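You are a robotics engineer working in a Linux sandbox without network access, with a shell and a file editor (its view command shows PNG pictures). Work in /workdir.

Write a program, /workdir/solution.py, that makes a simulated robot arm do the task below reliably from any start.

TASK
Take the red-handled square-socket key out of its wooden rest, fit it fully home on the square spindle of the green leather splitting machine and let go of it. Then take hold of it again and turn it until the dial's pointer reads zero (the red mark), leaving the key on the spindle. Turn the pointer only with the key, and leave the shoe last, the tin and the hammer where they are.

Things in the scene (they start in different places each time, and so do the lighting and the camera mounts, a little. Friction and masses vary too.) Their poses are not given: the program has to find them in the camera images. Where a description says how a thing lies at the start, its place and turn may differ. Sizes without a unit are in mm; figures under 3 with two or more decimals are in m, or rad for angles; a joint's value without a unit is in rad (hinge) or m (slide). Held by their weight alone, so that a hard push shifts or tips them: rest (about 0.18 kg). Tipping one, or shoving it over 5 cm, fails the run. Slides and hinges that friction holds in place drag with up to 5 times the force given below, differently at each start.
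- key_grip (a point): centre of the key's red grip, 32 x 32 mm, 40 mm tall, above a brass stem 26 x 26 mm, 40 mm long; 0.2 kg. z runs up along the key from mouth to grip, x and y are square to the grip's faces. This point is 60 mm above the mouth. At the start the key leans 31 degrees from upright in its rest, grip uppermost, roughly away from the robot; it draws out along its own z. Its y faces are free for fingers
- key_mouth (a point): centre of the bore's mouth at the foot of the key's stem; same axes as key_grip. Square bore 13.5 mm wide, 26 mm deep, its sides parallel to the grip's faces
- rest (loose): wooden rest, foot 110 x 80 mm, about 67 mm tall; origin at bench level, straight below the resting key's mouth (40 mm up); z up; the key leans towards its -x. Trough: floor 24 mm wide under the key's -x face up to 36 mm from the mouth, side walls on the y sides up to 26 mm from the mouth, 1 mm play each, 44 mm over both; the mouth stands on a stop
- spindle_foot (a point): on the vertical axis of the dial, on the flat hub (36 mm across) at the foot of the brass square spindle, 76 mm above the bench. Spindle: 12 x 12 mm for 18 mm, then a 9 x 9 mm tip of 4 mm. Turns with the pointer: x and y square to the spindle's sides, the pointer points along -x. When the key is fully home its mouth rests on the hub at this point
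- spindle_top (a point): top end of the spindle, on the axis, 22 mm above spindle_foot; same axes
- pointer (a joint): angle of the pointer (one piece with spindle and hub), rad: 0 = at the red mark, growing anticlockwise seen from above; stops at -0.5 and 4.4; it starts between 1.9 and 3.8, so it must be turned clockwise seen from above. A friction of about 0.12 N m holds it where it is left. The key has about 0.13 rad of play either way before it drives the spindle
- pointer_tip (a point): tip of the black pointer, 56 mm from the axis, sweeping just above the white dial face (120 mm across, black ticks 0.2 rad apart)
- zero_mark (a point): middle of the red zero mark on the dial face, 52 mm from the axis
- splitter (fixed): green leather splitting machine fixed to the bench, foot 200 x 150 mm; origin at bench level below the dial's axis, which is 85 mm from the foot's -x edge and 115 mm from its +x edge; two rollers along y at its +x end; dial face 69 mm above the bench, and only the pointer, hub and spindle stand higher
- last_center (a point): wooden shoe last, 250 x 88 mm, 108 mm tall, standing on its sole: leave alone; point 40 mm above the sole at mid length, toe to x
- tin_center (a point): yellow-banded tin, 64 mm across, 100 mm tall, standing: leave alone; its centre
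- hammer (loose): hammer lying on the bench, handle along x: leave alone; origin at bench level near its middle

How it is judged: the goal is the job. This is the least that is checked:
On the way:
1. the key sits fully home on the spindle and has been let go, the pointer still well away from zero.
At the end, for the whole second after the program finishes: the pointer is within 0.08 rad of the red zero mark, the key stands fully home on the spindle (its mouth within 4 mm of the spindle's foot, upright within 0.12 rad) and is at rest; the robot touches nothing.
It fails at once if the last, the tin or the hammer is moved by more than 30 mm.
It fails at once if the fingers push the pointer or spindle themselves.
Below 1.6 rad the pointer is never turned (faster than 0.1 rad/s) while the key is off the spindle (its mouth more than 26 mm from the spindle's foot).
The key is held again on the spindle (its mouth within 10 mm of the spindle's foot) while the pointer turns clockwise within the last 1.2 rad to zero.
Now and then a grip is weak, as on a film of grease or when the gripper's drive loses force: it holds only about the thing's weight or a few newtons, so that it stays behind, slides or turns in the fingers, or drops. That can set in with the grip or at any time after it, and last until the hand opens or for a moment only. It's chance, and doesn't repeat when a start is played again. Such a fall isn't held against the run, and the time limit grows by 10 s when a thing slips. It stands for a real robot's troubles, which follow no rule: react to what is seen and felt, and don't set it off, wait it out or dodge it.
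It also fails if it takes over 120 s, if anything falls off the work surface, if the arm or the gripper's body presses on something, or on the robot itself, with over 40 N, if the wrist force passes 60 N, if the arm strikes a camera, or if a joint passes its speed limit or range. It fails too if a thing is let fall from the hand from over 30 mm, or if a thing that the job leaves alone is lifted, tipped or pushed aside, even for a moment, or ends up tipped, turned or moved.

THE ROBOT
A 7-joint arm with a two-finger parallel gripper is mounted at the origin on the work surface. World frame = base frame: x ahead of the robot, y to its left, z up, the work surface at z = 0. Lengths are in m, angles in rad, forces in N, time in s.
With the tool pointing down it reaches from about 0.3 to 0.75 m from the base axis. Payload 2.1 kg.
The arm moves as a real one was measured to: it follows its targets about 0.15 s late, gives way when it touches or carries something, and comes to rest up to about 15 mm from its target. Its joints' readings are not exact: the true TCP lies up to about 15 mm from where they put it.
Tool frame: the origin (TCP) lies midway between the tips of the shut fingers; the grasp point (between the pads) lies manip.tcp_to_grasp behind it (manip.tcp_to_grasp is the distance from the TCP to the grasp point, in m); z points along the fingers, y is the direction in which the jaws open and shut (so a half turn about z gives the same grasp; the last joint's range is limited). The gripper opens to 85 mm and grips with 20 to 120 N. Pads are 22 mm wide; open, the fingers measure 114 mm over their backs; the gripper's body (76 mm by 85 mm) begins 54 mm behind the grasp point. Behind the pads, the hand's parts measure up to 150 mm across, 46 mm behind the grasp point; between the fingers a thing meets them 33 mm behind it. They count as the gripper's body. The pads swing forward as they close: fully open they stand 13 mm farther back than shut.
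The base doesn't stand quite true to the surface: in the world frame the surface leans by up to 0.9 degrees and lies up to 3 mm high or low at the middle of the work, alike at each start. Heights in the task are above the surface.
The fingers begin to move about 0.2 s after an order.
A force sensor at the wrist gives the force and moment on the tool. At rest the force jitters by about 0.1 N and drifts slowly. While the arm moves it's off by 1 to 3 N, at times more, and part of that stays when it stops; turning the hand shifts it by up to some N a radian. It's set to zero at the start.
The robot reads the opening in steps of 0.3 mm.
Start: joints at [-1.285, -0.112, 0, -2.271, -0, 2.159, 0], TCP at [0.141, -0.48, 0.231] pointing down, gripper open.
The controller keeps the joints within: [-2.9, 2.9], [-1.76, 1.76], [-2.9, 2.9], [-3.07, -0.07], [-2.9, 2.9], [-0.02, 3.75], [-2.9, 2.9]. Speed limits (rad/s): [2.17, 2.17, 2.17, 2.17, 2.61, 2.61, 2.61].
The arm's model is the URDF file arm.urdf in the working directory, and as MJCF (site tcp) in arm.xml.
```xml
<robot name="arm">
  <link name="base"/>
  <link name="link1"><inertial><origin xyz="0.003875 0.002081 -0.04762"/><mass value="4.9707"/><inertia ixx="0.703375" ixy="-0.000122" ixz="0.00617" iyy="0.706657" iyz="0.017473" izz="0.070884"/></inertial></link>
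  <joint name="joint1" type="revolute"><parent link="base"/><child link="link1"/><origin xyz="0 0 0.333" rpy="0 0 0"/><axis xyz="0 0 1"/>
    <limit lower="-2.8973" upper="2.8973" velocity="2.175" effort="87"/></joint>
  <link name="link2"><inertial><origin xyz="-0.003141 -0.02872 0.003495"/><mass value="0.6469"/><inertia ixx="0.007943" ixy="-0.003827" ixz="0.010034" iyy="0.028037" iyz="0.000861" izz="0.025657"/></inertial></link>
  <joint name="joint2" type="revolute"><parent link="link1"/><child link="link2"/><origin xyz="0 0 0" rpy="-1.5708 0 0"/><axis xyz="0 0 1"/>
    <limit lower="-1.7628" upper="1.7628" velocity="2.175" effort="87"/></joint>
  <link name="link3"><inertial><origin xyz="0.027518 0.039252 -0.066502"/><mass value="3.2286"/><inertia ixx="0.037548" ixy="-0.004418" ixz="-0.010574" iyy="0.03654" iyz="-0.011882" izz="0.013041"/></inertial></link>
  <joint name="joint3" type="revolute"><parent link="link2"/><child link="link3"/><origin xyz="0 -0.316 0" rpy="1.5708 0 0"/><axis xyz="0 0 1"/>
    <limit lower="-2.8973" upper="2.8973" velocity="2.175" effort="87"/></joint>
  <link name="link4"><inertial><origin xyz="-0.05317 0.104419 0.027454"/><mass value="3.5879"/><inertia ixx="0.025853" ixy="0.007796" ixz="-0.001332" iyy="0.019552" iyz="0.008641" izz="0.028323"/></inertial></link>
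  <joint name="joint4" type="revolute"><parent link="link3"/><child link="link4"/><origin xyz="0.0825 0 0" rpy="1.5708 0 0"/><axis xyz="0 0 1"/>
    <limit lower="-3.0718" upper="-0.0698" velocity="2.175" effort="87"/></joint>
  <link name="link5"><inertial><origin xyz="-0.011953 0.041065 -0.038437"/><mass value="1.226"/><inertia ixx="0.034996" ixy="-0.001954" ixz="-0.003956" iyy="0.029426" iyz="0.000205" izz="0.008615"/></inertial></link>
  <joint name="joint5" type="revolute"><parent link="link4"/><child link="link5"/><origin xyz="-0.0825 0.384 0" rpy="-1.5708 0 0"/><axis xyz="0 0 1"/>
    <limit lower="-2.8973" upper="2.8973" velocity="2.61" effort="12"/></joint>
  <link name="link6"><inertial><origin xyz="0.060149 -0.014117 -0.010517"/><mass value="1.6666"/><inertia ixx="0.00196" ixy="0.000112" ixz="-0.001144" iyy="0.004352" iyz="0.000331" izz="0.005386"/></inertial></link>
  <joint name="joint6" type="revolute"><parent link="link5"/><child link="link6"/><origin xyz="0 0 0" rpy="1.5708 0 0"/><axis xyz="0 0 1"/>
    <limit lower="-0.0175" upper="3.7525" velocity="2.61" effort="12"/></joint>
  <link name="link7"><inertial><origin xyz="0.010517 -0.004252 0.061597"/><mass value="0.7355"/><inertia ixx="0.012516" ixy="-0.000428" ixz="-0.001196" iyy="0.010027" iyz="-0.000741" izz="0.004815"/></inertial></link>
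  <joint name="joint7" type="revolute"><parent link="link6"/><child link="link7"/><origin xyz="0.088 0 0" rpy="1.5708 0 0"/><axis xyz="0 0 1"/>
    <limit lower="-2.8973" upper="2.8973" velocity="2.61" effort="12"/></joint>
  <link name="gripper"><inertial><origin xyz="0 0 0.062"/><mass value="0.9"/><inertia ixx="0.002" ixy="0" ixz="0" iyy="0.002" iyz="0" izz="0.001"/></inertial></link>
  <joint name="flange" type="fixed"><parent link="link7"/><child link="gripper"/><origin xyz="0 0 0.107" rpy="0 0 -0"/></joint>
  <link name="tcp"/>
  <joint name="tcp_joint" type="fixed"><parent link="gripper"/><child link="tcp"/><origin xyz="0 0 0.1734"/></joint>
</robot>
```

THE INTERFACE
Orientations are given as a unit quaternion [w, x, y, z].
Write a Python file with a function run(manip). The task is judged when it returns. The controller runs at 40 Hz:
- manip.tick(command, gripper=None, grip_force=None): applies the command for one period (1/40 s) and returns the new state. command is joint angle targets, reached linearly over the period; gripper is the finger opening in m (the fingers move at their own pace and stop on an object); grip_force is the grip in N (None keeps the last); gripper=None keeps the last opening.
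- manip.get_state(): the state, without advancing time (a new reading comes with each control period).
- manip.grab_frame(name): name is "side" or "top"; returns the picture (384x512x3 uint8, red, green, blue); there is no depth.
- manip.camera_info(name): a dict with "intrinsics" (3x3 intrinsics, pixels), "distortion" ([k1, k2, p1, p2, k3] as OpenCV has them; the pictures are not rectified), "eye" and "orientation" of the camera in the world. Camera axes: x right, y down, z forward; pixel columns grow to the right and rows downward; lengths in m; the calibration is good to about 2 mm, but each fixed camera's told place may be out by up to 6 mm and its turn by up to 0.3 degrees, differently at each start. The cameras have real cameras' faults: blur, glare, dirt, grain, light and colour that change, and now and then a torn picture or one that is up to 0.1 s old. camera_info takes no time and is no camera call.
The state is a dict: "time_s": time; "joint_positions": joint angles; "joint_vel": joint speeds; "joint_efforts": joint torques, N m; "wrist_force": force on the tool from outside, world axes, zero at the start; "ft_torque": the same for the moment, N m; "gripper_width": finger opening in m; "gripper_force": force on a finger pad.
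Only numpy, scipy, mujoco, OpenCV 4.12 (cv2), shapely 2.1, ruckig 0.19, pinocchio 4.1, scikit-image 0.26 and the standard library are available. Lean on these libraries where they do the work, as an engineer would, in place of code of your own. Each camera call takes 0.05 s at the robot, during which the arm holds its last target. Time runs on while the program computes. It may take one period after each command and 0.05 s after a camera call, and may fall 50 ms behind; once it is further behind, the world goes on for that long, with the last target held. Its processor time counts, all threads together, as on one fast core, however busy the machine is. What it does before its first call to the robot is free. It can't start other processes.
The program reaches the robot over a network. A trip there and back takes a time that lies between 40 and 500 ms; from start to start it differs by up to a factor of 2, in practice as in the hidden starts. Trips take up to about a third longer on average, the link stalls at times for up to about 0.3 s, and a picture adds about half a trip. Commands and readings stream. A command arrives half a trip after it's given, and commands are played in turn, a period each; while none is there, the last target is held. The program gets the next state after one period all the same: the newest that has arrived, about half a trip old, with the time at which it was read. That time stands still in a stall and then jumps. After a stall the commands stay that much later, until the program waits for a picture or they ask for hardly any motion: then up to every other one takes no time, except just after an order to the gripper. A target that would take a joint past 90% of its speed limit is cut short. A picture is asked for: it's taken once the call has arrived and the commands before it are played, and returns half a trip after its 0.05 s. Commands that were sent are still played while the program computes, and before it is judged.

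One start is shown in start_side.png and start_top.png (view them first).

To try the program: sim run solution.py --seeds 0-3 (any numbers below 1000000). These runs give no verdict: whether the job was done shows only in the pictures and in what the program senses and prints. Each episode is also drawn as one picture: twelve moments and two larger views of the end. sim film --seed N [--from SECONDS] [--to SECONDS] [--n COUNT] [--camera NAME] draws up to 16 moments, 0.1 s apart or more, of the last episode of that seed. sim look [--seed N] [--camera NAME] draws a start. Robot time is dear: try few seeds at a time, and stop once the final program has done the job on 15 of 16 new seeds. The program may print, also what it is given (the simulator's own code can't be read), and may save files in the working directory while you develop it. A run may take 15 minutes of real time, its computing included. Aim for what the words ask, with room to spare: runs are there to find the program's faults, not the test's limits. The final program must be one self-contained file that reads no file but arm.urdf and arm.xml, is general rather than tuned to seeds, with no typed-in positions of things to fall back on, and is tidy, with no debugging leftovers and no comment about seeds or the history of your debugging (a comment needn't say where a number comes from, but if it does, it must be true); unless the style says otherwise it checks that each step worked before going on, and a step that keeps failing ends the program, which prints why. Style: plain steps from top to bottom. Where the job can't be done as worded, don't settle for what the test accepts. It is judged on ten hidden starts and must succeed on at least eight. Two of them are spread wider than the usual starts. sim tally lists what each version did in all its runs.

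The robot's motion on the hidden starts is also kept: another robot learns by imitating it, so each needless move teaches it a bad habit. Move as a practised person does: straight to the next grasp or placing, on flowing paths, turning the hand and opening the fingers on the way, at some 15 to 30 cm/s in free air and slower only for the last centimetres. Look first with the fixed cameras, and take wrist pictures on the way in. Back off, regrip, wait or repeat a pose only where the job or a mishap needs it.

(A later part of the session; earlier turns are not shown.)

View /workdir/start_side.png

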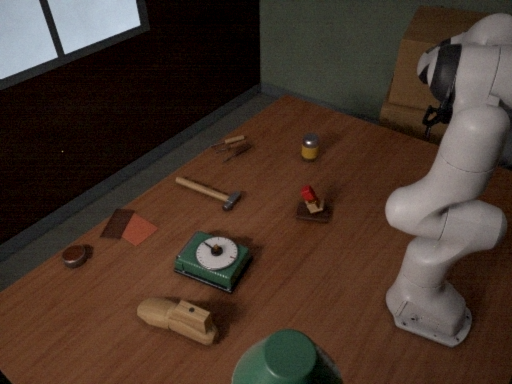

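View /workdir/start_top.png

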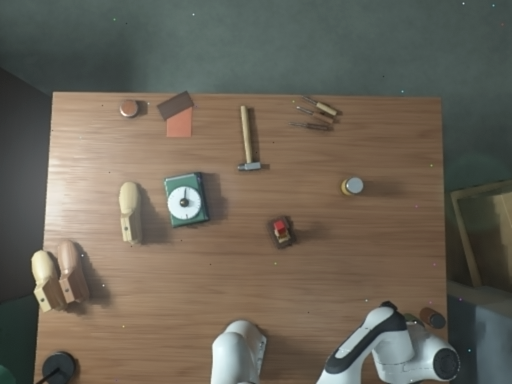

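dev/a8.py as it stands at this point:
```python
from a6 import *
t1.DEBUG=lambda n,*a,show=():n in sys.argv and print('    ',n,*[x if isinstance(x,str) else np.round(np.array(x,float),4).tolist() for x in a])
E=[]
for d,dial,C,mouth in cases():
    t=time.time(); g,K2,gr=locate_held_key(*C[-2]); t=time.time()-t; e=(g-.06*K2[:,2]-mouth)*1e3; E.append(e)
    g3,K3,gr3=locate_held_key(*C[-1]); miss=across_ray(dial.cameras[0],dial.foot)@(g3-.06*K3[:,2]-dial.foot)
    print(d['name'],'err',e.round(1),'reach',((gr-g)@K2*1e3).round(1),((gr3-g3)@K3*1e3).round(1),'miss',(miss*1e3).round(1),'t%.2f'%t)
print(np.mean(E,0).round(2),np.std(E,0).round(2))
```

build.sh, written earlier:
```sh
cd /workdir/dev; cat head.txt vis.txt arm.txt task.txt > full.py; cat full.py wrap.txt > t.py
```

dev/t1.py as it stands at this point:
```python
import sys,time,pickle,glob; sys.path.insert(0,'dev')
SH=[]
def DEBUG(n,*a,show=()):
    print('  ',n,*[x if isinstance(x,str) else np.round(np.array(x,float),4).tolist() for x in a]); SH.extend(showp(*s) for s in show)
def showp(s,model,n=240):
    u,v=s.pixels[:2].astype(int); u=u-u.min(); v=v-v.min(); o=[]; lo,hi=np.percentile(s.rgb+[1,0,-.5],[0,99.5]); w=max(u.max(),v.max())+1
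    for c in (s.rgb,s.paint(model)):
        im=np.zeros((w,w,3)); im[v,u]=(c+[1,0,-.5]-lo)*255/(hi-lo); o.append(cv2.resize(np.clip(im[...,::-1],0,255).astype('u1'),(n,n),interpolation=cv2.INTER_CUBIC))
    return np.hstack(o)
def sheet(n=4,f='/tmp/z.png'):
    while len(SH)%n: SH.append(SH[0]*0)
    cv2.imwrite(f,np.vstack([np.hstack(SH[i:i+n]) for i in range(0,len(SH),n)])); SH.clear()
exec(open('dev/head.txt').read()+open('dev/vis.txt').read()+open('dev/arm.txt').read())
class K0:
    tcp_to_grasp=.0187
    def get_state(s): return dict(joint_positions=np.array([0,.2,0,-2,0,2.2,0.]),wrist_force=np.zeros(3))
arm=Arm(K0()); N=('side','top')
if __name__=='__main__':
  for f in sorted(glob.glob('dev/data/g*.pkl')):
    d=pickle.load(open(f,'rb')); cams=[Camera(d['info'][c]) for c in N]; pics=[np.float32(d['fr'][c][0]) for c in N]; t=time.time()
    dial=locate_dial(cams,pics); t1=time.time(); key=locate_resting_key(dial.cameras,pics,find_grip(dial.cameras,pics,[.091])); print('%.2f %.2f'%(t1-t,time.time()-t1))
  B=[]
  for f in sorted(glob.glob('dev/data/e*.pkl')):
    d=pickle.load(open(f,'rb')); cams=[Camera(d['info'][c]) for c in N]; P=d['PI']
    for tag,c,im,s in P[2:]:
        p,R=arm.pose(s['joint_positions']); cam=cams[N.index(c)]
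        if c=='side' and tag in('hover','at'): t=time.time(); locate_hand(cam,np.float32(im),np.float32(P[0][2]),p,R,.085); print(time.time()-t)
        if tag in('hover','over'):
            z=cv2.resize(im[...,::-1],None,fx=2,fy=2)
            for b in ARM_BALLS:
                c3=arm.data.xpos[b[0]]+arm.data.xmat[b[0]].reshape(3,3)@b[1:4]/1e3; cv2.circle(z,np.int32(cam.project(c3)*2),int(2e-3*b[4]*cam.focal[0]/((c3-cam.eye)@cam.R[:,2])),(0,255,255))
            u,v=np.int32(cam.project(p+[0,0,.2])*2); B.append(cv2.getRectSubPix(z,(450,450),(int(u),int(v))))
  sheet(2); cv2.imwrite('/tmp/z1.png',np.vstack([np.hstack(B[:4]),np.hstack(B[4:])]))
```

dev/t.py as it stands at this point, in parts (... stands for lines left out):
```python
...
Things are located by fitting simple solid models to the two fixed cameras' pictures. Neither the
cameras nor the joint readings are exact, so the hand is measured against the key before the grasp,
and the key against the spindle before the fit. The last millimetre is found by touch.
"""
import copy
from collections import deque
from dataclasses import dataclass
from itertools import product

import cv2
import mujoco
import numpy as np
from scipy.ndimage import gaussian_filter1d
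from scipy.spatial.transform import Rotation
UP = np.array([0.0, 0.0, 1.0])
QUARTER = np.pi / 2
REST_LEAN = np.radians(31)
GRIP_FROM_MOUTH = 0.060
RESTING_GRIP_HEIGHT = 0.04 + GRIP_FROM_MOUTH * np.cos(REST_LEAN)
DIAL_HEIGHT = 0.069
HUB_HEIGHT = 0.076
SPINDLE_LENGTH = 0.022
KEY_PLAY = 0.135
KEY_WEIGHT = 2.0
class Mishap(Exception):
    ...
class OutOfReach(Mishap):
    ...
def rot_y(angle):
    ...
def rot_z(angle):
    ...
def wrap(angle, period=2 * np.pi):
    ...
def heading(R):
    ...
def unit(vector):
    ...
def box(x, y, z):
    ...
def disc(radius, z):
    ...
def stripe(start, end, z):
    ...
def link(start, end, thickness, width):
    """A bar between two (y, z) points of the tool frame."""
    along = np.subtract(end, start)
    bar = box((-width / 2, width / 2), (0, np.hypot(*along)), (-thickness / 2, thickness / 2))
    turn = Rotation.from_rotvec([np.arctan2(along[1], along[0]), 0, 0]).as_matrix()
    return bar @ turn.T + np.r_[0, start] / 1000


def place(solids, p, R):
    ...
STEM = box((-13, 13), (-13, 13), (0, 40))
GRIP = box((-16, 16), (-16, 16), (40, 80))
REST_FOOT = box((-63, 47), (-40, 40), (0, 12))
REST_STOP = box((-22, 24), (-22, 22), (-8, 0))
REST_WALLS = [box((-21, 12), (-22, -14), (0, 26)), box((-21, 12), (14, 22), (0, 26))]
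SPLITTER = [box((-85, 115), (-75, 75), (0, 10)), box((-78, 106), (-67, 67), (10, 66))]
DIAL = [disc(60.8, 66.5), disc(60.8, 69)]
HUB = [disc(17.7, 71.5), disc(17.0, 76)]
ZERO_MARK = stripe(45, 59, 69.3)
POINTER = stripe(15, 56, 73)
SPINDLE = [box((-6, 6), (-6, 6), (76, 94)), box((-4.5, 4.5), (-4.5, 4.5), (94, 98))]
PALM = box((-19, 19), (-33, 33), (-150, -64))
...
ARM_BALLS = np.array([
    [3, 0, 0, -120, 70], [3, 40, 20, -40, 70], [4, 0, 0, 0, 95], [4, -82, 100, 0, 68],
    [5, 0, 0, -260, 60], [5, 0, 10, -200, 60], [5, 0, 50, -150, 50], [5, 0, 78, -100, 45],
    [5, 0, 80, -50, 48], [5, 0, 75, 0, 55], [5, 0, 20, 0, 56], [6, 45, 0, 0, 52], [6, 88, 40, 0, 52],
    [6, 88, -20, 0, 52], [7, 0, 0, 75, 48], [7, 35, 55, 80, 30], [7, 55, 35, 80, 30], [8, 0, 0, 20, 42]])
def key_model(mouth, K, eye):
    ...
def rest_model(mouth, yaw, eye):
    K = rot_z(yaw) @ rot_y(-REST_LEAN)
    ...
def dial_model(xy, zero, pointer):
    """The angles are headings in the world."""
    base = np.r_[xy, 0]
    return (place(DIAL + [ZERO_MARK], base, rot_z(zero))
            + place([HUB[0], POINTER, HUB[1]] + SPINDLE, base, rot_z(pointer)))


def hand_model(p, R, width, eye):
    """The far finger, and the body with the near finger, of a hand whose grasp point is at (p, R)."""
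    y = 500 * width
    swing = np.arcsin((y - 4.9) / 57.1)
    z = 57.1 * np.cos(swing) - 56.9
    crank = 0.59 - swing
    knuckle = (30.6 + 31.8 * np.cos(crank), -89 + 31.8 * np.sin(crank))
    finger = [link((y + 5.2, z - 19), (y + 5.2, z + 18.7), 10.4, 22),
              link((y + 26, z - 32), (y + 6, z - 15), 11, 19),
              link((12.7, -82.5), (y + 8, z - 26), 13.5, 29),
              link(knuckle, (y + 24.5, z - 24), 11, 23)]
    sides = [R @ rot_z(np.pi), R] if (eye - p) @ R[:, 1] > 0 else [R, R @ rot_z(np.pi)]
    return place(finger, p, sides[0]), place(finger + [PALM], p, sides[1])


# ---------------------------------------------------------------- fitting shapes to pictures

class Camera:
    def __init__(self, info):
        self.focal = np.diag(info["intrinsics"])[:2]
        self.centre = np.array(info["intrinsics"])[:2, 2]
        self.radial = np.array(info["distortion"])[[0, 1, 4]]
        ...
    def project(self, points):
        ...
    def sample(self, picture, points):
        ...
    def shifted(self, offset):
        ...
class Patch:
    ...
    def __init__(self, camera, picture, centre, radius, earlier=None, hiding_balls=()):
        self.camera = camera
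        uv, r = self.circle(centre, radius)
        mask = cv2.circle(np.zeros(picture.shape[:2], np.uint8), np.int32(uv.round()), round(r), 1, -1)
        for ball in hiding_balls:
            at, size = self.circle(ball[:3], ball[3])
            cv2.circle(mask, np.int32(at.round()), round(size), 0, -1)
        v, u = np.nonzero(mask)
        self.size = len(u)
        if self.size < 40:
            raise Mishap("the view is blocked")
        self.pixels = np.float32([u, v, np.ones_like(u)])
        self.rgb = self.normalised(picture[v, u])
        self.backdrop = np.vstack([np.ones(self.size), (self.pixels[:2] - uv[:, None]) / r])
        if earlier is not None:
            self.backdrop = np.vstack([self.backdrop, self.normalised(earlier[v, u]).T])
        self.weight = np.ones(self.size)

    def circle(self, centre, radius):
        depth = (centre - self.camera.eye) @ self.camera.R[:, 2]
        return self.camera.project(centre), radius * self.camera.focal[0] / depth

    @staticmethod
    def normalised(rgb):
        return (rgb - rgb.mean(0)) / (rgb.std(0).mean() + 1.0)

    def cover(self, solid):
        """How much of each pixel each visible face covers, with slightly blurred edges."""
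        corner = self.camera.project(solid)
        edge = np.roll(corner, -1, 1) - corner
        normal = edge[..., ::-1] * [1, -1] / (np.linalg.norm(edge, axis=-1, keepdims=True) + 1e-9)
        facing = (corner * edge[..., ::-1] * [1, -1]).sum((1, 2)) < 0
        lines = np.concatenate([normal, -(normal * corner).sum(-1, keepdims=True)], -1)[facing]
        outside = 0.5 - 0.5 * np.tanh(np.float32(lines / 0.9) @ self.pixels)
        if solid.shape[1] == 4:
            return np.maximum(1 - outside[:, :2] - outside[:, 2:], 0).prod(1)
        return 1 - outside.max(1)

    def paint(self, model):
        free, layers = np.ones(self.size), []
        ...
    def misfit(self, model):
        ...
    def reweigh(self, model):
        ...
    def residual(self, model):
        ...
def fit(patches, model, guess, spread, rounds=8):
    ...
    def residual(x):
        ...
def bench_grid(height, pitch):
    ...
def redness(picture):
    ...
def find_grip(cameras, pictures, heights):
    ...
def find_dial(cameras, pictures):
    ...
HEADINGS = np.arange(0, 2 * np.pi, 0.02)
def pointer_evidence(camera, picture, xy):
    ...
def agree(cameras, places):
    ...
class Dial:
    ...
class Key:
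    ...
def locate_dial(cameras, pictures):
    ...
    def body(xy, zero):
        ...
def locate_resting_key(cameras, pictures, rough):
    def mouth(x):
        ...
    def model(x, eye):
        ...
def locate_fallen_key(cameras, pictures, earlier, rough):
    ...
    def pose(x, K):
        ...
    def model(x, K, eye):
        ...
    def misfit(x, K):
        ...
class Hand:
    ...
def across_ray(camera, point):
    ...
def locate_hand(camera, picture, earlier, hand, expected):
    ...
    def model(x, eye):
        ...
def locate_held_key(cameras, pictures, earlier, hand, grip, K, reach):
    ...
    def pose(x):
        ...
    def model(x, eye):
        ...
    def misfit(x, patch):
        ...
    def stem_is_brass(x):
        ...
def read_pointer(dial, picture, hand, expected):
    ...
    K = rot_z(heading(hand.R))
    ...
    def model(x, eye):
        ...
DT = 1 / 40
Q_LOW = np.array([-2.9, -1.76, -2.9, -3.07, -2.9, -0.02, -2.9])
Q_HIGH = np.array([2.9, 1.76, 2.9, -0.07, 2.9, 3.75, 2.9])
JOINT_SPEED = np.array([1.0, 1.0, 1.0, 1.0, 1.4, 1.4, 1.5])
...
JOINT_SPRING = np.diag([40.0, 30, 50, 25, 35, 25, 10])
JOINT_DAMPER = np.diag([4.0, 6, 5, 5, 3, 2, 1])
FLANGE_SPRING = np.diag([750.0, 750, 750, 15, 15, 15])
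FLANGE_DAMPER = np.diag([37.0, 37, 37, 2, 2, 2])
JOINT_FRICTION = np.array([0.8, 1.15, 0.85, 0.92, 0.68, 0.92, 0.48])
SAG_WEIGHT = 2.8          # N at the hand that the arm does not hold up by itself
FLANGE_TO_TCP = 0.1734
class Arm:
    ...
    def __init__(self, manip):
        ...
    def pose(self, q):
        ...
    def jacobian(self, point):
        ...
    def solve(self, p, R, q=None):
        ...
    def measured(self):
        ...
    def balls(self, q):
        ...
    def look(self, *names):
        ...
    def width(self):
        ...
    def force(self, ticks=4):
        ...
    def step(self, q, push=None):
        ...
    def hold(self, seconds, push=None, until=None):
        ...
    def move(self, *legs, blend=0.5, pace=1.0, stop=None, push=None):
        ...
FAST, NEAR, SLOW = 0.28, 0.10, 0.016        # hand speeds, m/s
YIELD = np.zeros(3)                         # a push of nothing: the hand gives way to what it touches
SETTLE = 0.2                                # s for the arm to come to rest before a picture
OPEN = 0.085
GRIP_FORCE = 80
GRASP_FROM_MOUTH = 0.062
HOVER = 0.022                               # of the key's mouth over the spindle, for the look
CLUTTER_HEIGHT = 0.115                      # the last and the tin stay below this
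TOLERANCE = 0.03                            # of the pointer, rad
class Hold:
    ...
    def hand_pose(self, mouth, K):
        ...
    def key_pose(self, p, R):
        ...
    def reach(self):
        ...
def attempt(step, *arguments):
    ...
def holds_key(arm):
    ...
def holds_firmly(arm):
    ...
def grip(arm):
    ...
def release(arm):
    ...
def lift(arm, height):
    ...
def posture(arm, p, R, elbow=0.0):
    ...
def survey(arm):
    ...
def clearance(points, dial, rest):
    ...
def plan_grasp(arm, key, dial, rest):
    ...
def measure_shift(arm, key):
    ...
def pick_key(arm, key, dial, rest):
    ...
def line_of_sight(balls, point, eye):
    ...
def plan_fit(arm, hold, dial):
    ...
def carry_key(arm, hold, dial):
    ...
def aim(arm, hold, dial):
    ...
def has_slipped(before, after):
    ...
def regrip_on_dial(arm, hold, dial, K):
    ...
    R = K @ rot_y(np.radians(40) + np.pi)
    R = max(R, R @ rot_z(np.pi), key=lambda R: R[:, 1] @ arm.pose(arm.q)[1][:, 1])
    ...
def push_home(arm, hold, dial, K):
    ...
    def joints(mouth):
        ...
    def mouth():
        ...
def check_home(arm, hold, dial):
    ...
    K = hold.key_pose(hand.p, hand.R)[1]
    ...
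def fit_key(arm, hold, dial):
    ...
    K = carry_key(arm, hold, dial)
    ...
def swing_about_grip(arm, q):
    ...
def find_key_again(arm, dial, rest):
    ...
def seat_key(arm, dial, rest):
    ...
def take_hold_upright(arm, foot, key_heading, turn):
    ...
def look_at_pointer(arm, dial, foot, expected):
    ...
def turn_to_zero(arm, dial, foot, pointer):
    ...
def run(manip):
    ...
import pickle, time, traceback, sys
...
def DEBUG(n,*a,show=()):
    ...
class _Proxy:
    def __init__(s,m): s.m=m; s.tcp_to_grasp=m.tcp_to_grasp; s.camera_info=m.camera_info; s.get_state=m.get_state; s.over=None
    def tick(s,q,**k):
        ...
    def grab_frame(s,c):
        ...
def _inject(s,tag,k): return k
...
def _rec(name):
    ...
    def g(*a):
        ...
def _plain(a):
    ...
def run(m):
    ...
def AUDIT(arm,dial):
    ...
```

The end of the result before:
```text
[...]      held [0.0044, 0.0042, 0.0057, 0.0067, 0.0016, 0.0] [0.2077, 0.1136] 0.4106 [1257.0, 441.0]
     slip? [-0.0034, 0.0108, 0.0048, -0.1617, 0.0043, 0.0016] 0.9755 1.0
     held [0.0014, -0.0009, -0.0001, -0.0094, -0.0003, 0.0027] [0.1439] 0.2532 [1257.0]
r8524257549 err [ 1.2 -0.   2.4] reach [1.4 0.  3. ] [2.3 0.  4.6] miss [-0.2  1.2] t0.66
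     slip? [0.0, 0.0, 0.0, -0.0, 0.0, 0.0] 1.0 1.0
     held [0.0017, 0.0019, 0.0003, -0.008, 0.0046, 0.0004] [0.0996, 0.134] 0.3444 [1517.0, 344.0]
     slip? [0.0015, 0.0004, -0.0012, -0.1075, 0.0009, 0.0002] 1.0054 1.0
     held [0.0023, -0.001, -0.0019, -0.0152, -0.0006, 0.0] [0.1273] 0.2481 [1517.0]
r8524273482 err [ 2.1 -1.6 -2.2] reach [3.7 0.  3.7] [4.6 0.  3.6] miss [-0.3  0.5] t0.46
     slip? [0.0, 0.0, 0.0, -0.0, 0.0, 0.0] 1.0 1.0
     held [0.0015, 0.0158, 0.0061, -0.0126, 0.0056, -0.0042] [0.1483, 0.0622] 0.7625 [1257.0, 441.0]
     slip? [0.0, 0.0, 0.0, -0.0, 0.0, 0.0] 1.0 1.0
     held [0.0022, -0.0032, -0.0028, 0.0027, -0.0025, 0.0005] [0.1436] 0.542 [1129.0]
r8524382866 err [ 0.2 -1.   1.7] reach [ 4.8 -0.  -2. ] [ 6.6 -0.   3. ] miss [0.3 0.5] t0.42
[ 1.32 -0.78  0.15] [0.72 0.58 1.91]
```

```bash
cd /workdir; python - <<'E'
s=open('dev/vis.txt').read()
s=s.replace("""        self.weight = np.ones(self.size)
""","""        self.weight, self.noise = np.ones(self.size), 1.0
        self.covers = {}
""")
s=s.replace('''    def cover(self, solid):
        """How much of each pixel each visible face covers, with slightly blurred edges."""
''','''    def cover(self, solid):
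        shape = solid.round(6).tobytes()
        if shape not in self.covers:
            self.covers[shape] = self.draw(solid)
        return self.covers[shape]

    def draw(self, solid):
        """How much of each pixel each visible face covers, with slightly blurred edges."""
''')
s=s.replace("""    turn = Rotation.from_rotvec([np.arctan2(along[1], along[0]), 0, 0]).as_matrix()
    return bar @ turn.T + np.r_[0, start] / 1000""","""    c, s = unit(along)
    return bar @ [[1, 0, 0], [0, c, s], [0, -s, c]] + np.array([0, *start]) / 1000""")
a=s.index("def hand_model"); b=s.index("# ---------------------------------------------------------------- fitting")
s=s[:a]+'''@cache
def finger_shape(width):
    """The pad and the links of the finger on the tool's +y side, about the grasp point."""
    y = 500 * width
    swing = np.arcsin((y - 4.9) / 57.1)
    z = 57.1 * np.cos(swing) - 56.9
    crank = 0.59 - swing
    knuckle = (30.6 + 31.8 * np.cos(crank), -89 + 31.8 * np.sin(crank))
    return [link((y + 5.2, z - 19), (y + 5.2, z + 18.7), 10.4, 22),
            link((y + 26, z - 32), (y + 6, z - 15), 11, 19),
            link((12.7, -82.5), (y + 8, z - 26), 13.5, 29),
            link(knuckle, (y + 24.5, z - 24), 11, 23)]


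def hand_model(p, R, width, eye):
    """The far finger, and the palm with the near finger, of a hand whose grasp point is at (p, R)."""
    sides = [R * [-1, -1, 1], R]
    far, near = sides if (eye - p) @ R[:, 1] > 0 else sides[::-1]
    return place(finger_shape(width), p, far), place(finger_shape(width) + [PALM], p, near)


'''+s[b:]
open('dev/vis.txt','w').write(s)
E
sed -i 's/^from itertools/from functools import cache\nfrom itertools/' dev/head.txt
sh dev/build.sh; OMP_NUM_THREADS=1 python dev/a8.py; sim run dev/t.py --seeds 6-11 | grep -v -e ' dial ' -e ' rest ' -e drawn; python dev/view.py 6
```

```text
r8524255149 err [ 1.8 -0.5 -1.2] reach [9.7 0.  6.5] [10.1 -0.   2.2] miss [-1.3  1.3] t0.73
r8524257549 err [ 1.2 -0.   2.4] reach [1.4 0.  3. ] [2.3 0.  4.6] miss [-0.2  1.2] t0.49
r8524273482 err [ 2.1 -1.6 -2.2] reach [3.7 0.  3.7] [4.6 0.  3.6] miss [-0.3  0.5] t0.36
r8524382866 err [ 0.2 -1.   1.7] reach [ 4.8 -0.  -2. ] [ 6.6 -0.   3. ] miss [0.3 0.5] t0.31
[ 1.32 -0.78  0.15] [0.72 0.58 1.91]
seed 6: ran (31.5 s, 0.78 s of it while the program computed)
  peaks (forces smoothed over 0.04 s; joint_speed as a share of its limit): {'wrist_N': 13.58, 'joint_speed': 0.49}
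  printed:
    r8972987741
    4.6 hand [-0.0007, -0.0056] 0.074 0.709
    6.5 plan [1.098, 0.0743, -0.5, -2.3856, 1.8005, 3.1073, -1.785] 0.0699 0.0184
    10.8 slip? [0.0, 0.0, 0.0, -0.0, 0.0, 0.0] 1.0 1.0
    11.0 held [-0.0002, 0.0027, 0.0018, -0.0168, 0.0052, 0.0019] [0.0306, 0.0618] 0.3201 [1793.0, 375.0]
    13.0 touch [0.0002, 0.0024, -0.0037] [1.1128, -1.3015, 1.7964]
    14.9 in 1.875 [0.0002, 0.0002, -0.0101]
    16.7 slip? [0.0, 0.0, 0.0, -0.0, 0.0, 0.0] 1.0 1.0
    16.7 held [0.0069, -0.0043, -0.0068, -0.0124, 0.0012, -0.0011] [0.0292] 0.4427 [1793.0]
    16.8 truth [-0.0001, 0.0, 0.0] [-0.0082, 0.0008, -0.0003] [0.0049, -0.0, 0.0049] [0.0003, 0.0017] [0.0089, 0.0033, 1.0] [-0.7786, -0.1668, -2.1016]
    24.2 turn 0.0 -3.9994
    25.0 pointer [-0.0001, 0.0002] -0.0179 0.0056 exp 0.0 -0.0274 [0.0001, 0.0001, 0.0043, 0.0008] 0.2994 0.0577
    27.1 pointer [0.0001, 0.0] -0.0236 0.006 exp -0.0179 -0.0274 [0.0001, 0.0001, 0.004, 0.0007] 0.2787 0.0472
    Done: the pointer reads -0.024 rad, the key is 6.0 mm off the hub.
    30.0 AUDIT [-0.0088, -0.0066]
    end 30.0
seed 7: ran (30.17 s, 0.98 s of it while the program computed)
  peaks (forces smoothed over 0.04 s; joint_speed as a share of its limit): {'wrist_N': 10.99, 'joint_speed': 0.61}
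  printed:
    r8973008133
    5.8 hand [-0.0018, -0.0064] 0.243 0.8397
    7.6 plan [-0.1781, 0.0161, 0.0, -2.4294, 1.2428, 2.6095, -1.9057] 0.0886 0.032
    11.4 slip? [0.0, 0.0, 0.0, -0.0, 0.0, 0.0] 1.0 1.0
    11.7 held [0.0034, 0.0097, 0.0048, -0.0105, 0.0059, -0.0011] [0.0613, 0.0569] 0.3418 [1373.0, 441.0]
    13.8 touch [0.0006, 0.0004, -0.0038] [0.2343, 0.6559, 2.1306]
    15.4 in 1.65 [0.0008, -0.0015, -0.0097]
    17.1 slip? [-0.0004, -0.0008, -0.0001, -0.1597, -0.0011, -0.0002] 0.898 1.0
    17.2 held [0.0016, 0.0006, 0.0018, -0.0339, 0.0016, -0.0029] [0.0706] 0.2648 [1257.0]
    17.2 truth [0.0009, -0.0015, 0.0001] [-0.0066, 0.0058, -0.0002] [0.0055, 0.0, 0.0018] [-0.001, 0.0014] [0.0262, 0.025, 0.9993] [-4.7799, 1.1494, 5.913]
    23.2 turn 0.0 -2.9699
    24.0 pointer [0.0002, -0.0001] -0.0245 0.0023 exp 0.0 -0.0229 [0.0002, 0.0002, 0.0066, 0.0008] 0.2426 0.0677
    25.9 pointer [-0.0001, 0.0003] -0.0203 0.0014 exp -0.0245 -0.0229 [0.0001, 0.0002, 0.0058, 0.0007] 0.2514 0.0625
    Done: the pointer reads -0.020 rad, the key is 1.4 mm off the hub.
    28.6 AUDIT [-0.0218, -0.0096]
    end 28.6
seed 8: ran (39.18 s, 1.98 s of it while the program computed)
  peaks (forces smoothed over 0.04 s; joint_speed as a share of its limit): {'wrist_N': 7.83, 'joint_speed': 0.41}
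  printed:
    r8973077798
    3.9 hand [-0.0065, -0.0047] 0.0572 0.454
    5.7 plan [0.2774, 0.1115, 0.0, -2.3315, 1.3558, 2.7893, -1.7831] 0.0844 0.0207
    9.8 slip? [0.0, 0.0, 0.0, -0.0, 0.0, 0.0] 1.0 1.0
    9.9 held [-0.0007, -0.0023, -0.003, -0.025, 0.0028, 0.002] [0.0755, 0.0683] 0.2834 [1517.0, 370.0]
    11.8 touch [-0.0003, 0.0013, -0.0035] [0.198, -1.0925, 1.7728]
    13.6 in 1.825 [0.0021, -0.0008, -0.01]
    15.3 slip? [-0.0015, 0.0007, 0.0072, -0.2365, -0.0011, -0.006] 0.724 1.0
    15.4 held [-0.0007, 0.0019, 0.0055, -0.2485, -0.0012, -0.0063] [0.0499] 0.3087 [1517.0]
    15.4 truth [0.002, -0.0014, -0.0039] [-0.01, -0.007, -0.0026] [0.0026, -0.0, 0.0048] [-0.0145, -0.001] [0.1678, 0.1821, 0.9689] [1.8738, 0.5785, -1.7581]
    fitting again: the key is not home
    17.6 slip? [0.0, 0.0, 0.0, -0.0, 0.0, 0.0] 1.0 1.0
    17.6 held [0.0001, 0.0002, 0.0005, 0.0002, -0.0001, -0.0006] [0.0709, 0.0636] 0.2817 [1517.0, 416.0]
    19.7 touch [0.0004, -0.0002, -0.0073] [-0.869, 0.4269, 3.0671]
    21.2 in 1.5 [0.0012, -0.0023, -0.0113]
    22.7 slip? [-0.0013, -0.0002, 0.0057, -0.2255, -0.0017, -0.005] 0.6772 1.0
    22.8 held [-0.0004, 0.001, 0.0046, -0.2531, -0.0003, -0.0054] [0.0486] 0.3001 [1517.0]
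    22.8 truth [0.0016, -0.0018, -0.0034] [-0.0099, -0.0068, -0.0027] [0.0026, -0.0, 0.0042] [-0.0151, -0.0012] [0.1694, 0.1833, 0.9684] [0.3991, 0.3311, 1.8588]
    fitting again: the key is not home
    24.9 slip? [0.0, 0.0, 0.0, -0.0, 0.0, 0.0] 1.0 1.0
    25.0 held [-0.0, 0.0001, 0.0, -0.0041, -0.0001, -0.0003] [0.0698, 0.0633] 0.2685 [1517.0, 416.0]
    26.9 touch [0.0002, 0.0004, -0.0032] [-0.5123, 0.5739, 1.9561]
    28.7 in 1.8 [0.0022, -0.0007, -0.0092]
    30.4 slip? [-0.0018, 0.0005, 0.0072, -0.2315, -0.0015, -0.0056] 0.7085 1.0
    30.4 held [-0.0001, 0.0012, 0.0052, -0.2491, -0.0009, -0.0059] [0.0498] 0.3053 [1517.0]
    30.4 truth [0.0021, -0.0014, -0.0034] [-0.0098, -0.0066, -0.003] [0.0025, -0.0, 0.0039] [-0.0147, -0.0006] [0.1677, 0.1825, 0.9688] [0.8461, -0.1315, 2.6613]
    fitting again: the key is not home
    32.6 slip? [0.0, 0.0, 0.0, -0.0, 0.0, 0.0] 1.0 1.0
    32.7 held [0.0001, -0.0, -0.0003, 0.0016, -0.0, -0.0001] [0.0676, 0.0625] 0.2809 [1517.0, 416.0]
    34.6 touch [0.0004, -0.0002, -0.0076] [-1.3211, -0.1631, 2.3193]
    34.9 in 0.325 [0.001, -0.0014, -0.0118]
    36.5 slip? [-0.001, -0.0002, 0.006, -0.24, -0.0013, -0.0054] 0.7053 1.0
    36.5 held [0.0004, 0.0006, 0.0041, -0.2597, -0.0002, -0.0053] [0.0483] 0.3036 [1517.0]
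    36.5 truth [0.0019, -0.0014, -0.0037] [-0.0097, -0.0066, -0.0034] [0.0024, -0.0, 0.0038] [-0.0153, -0.0009] [0.1731, 0.1887, 0.9667] [1.1124, 0.3422, 1.559]
    fitting again: the key is not home
    Giving up: the key keeps missing the spindle.
    end 37.6
seed 9: ran (27.97 s, 0.9 s of it while the program computed)
  peaks (forces smoothed over 0.04 s; joint_speed as a share of its limit): {'wrist_N': 10.64, 'joint_speed': 0.61}
  printed:
    r8972121695
    5.0 hand [0.0023, -0.0074] 0.155 0.4991
    6.7 plan [-0.1519, -0.0426, 0.0, -2.5026, 1.3528, 2.7289, -1.8655] 0.0838 0.0393
    9.9 slip? [0.0, 0.0, 0.0, -0.0, 0.0, 0.0] 1.0 1.0
    10.0 held [-0.0002, 0.0122, 0.0049, -0.0054, 0.0035, 0.0028] [0.0869, 0.1233] 0.5654 [1373.0, 441.0]
    11.9 touch [0.0002, 0.0013, -0.002] [-0.3092, 0.226, 3.0444]
    13.5 in 1.6 [-0.0005, -0.0006, -0.0079]
    15.0 slip? [0.0, 0.0, 0.0, -0.0, 0.0, 0.0] 1.0 1.0
    15.0 held [0.0054, -0.0074, -0.005, -0.0132, 0.0018, 0.0003] [0.1297] 0.4345 [1257.0]
    15.1 truth [-0.0002, -0.0002, 0.0019] [-0.0073, 0.0143, 0.0023] [0.0025, 0.0, 0.0064] [-0.0014, 0.002] [0.0062, 0.0013, 1.0] [-6.0973, -0.0005, 6.7962]
    21.7 turn 0.0 -3.7302
    22.3 pointer [-0.0001, 0.001] 0.0117 0.005 exp 0.0 -0.0058 [0.0002, 0.0002, 0.0112, 0.0012] 0.1463 0.1648
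    24.0 pointer [-0.0, 0.0009] 0.0089 0.0043 exp 0.0117 -0.0058 [0.0002, 0.0002, 0.0107, 0.0009] 0.1469 0.1707
    Done: the pointer reads +0.009 rad, the key is 4.3 mm off the hub.
    26.5 AUDIT [0.0051, -0.0442]
    end 26.5
seed 10: ran (31.9 s, 1.85 s of it while the program computed)
  peaks (forces smoothed over 0.04 s; joint_speed as a share of its limit): {'wrist_N': 2.51, 'joint_speed': 0.28}
  printed:
    r9026997644
    5.5 hand [0.0021, -0.0115] 0.6625 0.8927
    measure_shift again: the hand is not to be seen
    6.0 hand [0.0019, -0.0111] 0.7181 0.921
    measure_shift again: the hand is not to be seen
    6.6 hand [0.0019, -0.0112] 0.7216 0.9284
    looking for the key again: the hand is not to be seen
    10.4 rough [0.602, 0.104, 0.092]
    13.5 hand [0.0018, -0.0107] 0.6213 0.8043
    measure_shift again: the hand is not to be seen
    14.0 hand [0.0018, -0.0108] 0.7074 0.862
    measure_shift again: the hand is not to be seen
    14.5 hand [0.0018, -0.0108] 0.6376 0.8204
    looking for the key again: the hand is not to be seen
    18.3 rough [0.602, 0.104, 0.092]
    21.4 hand [0.0018, -0.0109] 0.6088 0.8019
    measure_shift again: the hand is not to be seen
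    21.9 hand [0.0016, -0.0107] 0.6457 0.8213
    measure_shift again: the hand is not to be seen
    22.5 hand [0.002, -0.0112] 0.6359 0.8234
    looking for the key again: the hand is not to be seen
    26.2 rough [0.602, 0.104, 0.092]
    29.4 hand [0.0021, -0.011] 0.6089 0.7906
    measure_shift again: the hand is not to be seen
    29.9 hand [0.0019, -0.0109] 0.6211 0.8097
    measure_shift again: the hand is not to be seen
    30.5 hand [0.0021, -0.0113] 0.604 0.7849
    Giving up: the hand is not to be seen.
    end 30.5
seed 11: ran (13.01 s, 0.72 s of it while the program computed)
  peaks (forces smoothed over 0.04 s; joint_speed as a share of its limit): {'wrist_N': 2.84, 'joint_speed': 0.6}
  printed:
    r9030534978
    4.1 hand [-0.0016, -0.0068] 0.2037 0.9416
    5.9 plan [0.2975, 0.0737, 0.0, -2.2924, 0.7539, 2.0112, -2.3004] 0.1037 -0.0395
    9.9 slip? [0.0, 0.0, 0.0, -0.0, 0.0, 0.0] 1.0 1.0
    aim again: the view is blocked
    10.8 slip? [0.0, 0.0, 0.0, -0.0, 0.0, 0.0] 1.0 1.0
    aim again: the view is blocked
    11.6 slip? [0.0, 0.0, 0.0, -0.0, 0.0, 0.0] 1.0 1.0
    Giving up: the view is blocked.
    end 11.6
6 run
['r8972121695', 'r8973008133', 'r8972987741', 'r8973077798', 'r9030534978', 'r9026997644']
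```

View /tmp/z.png

View /tmp/a2.png

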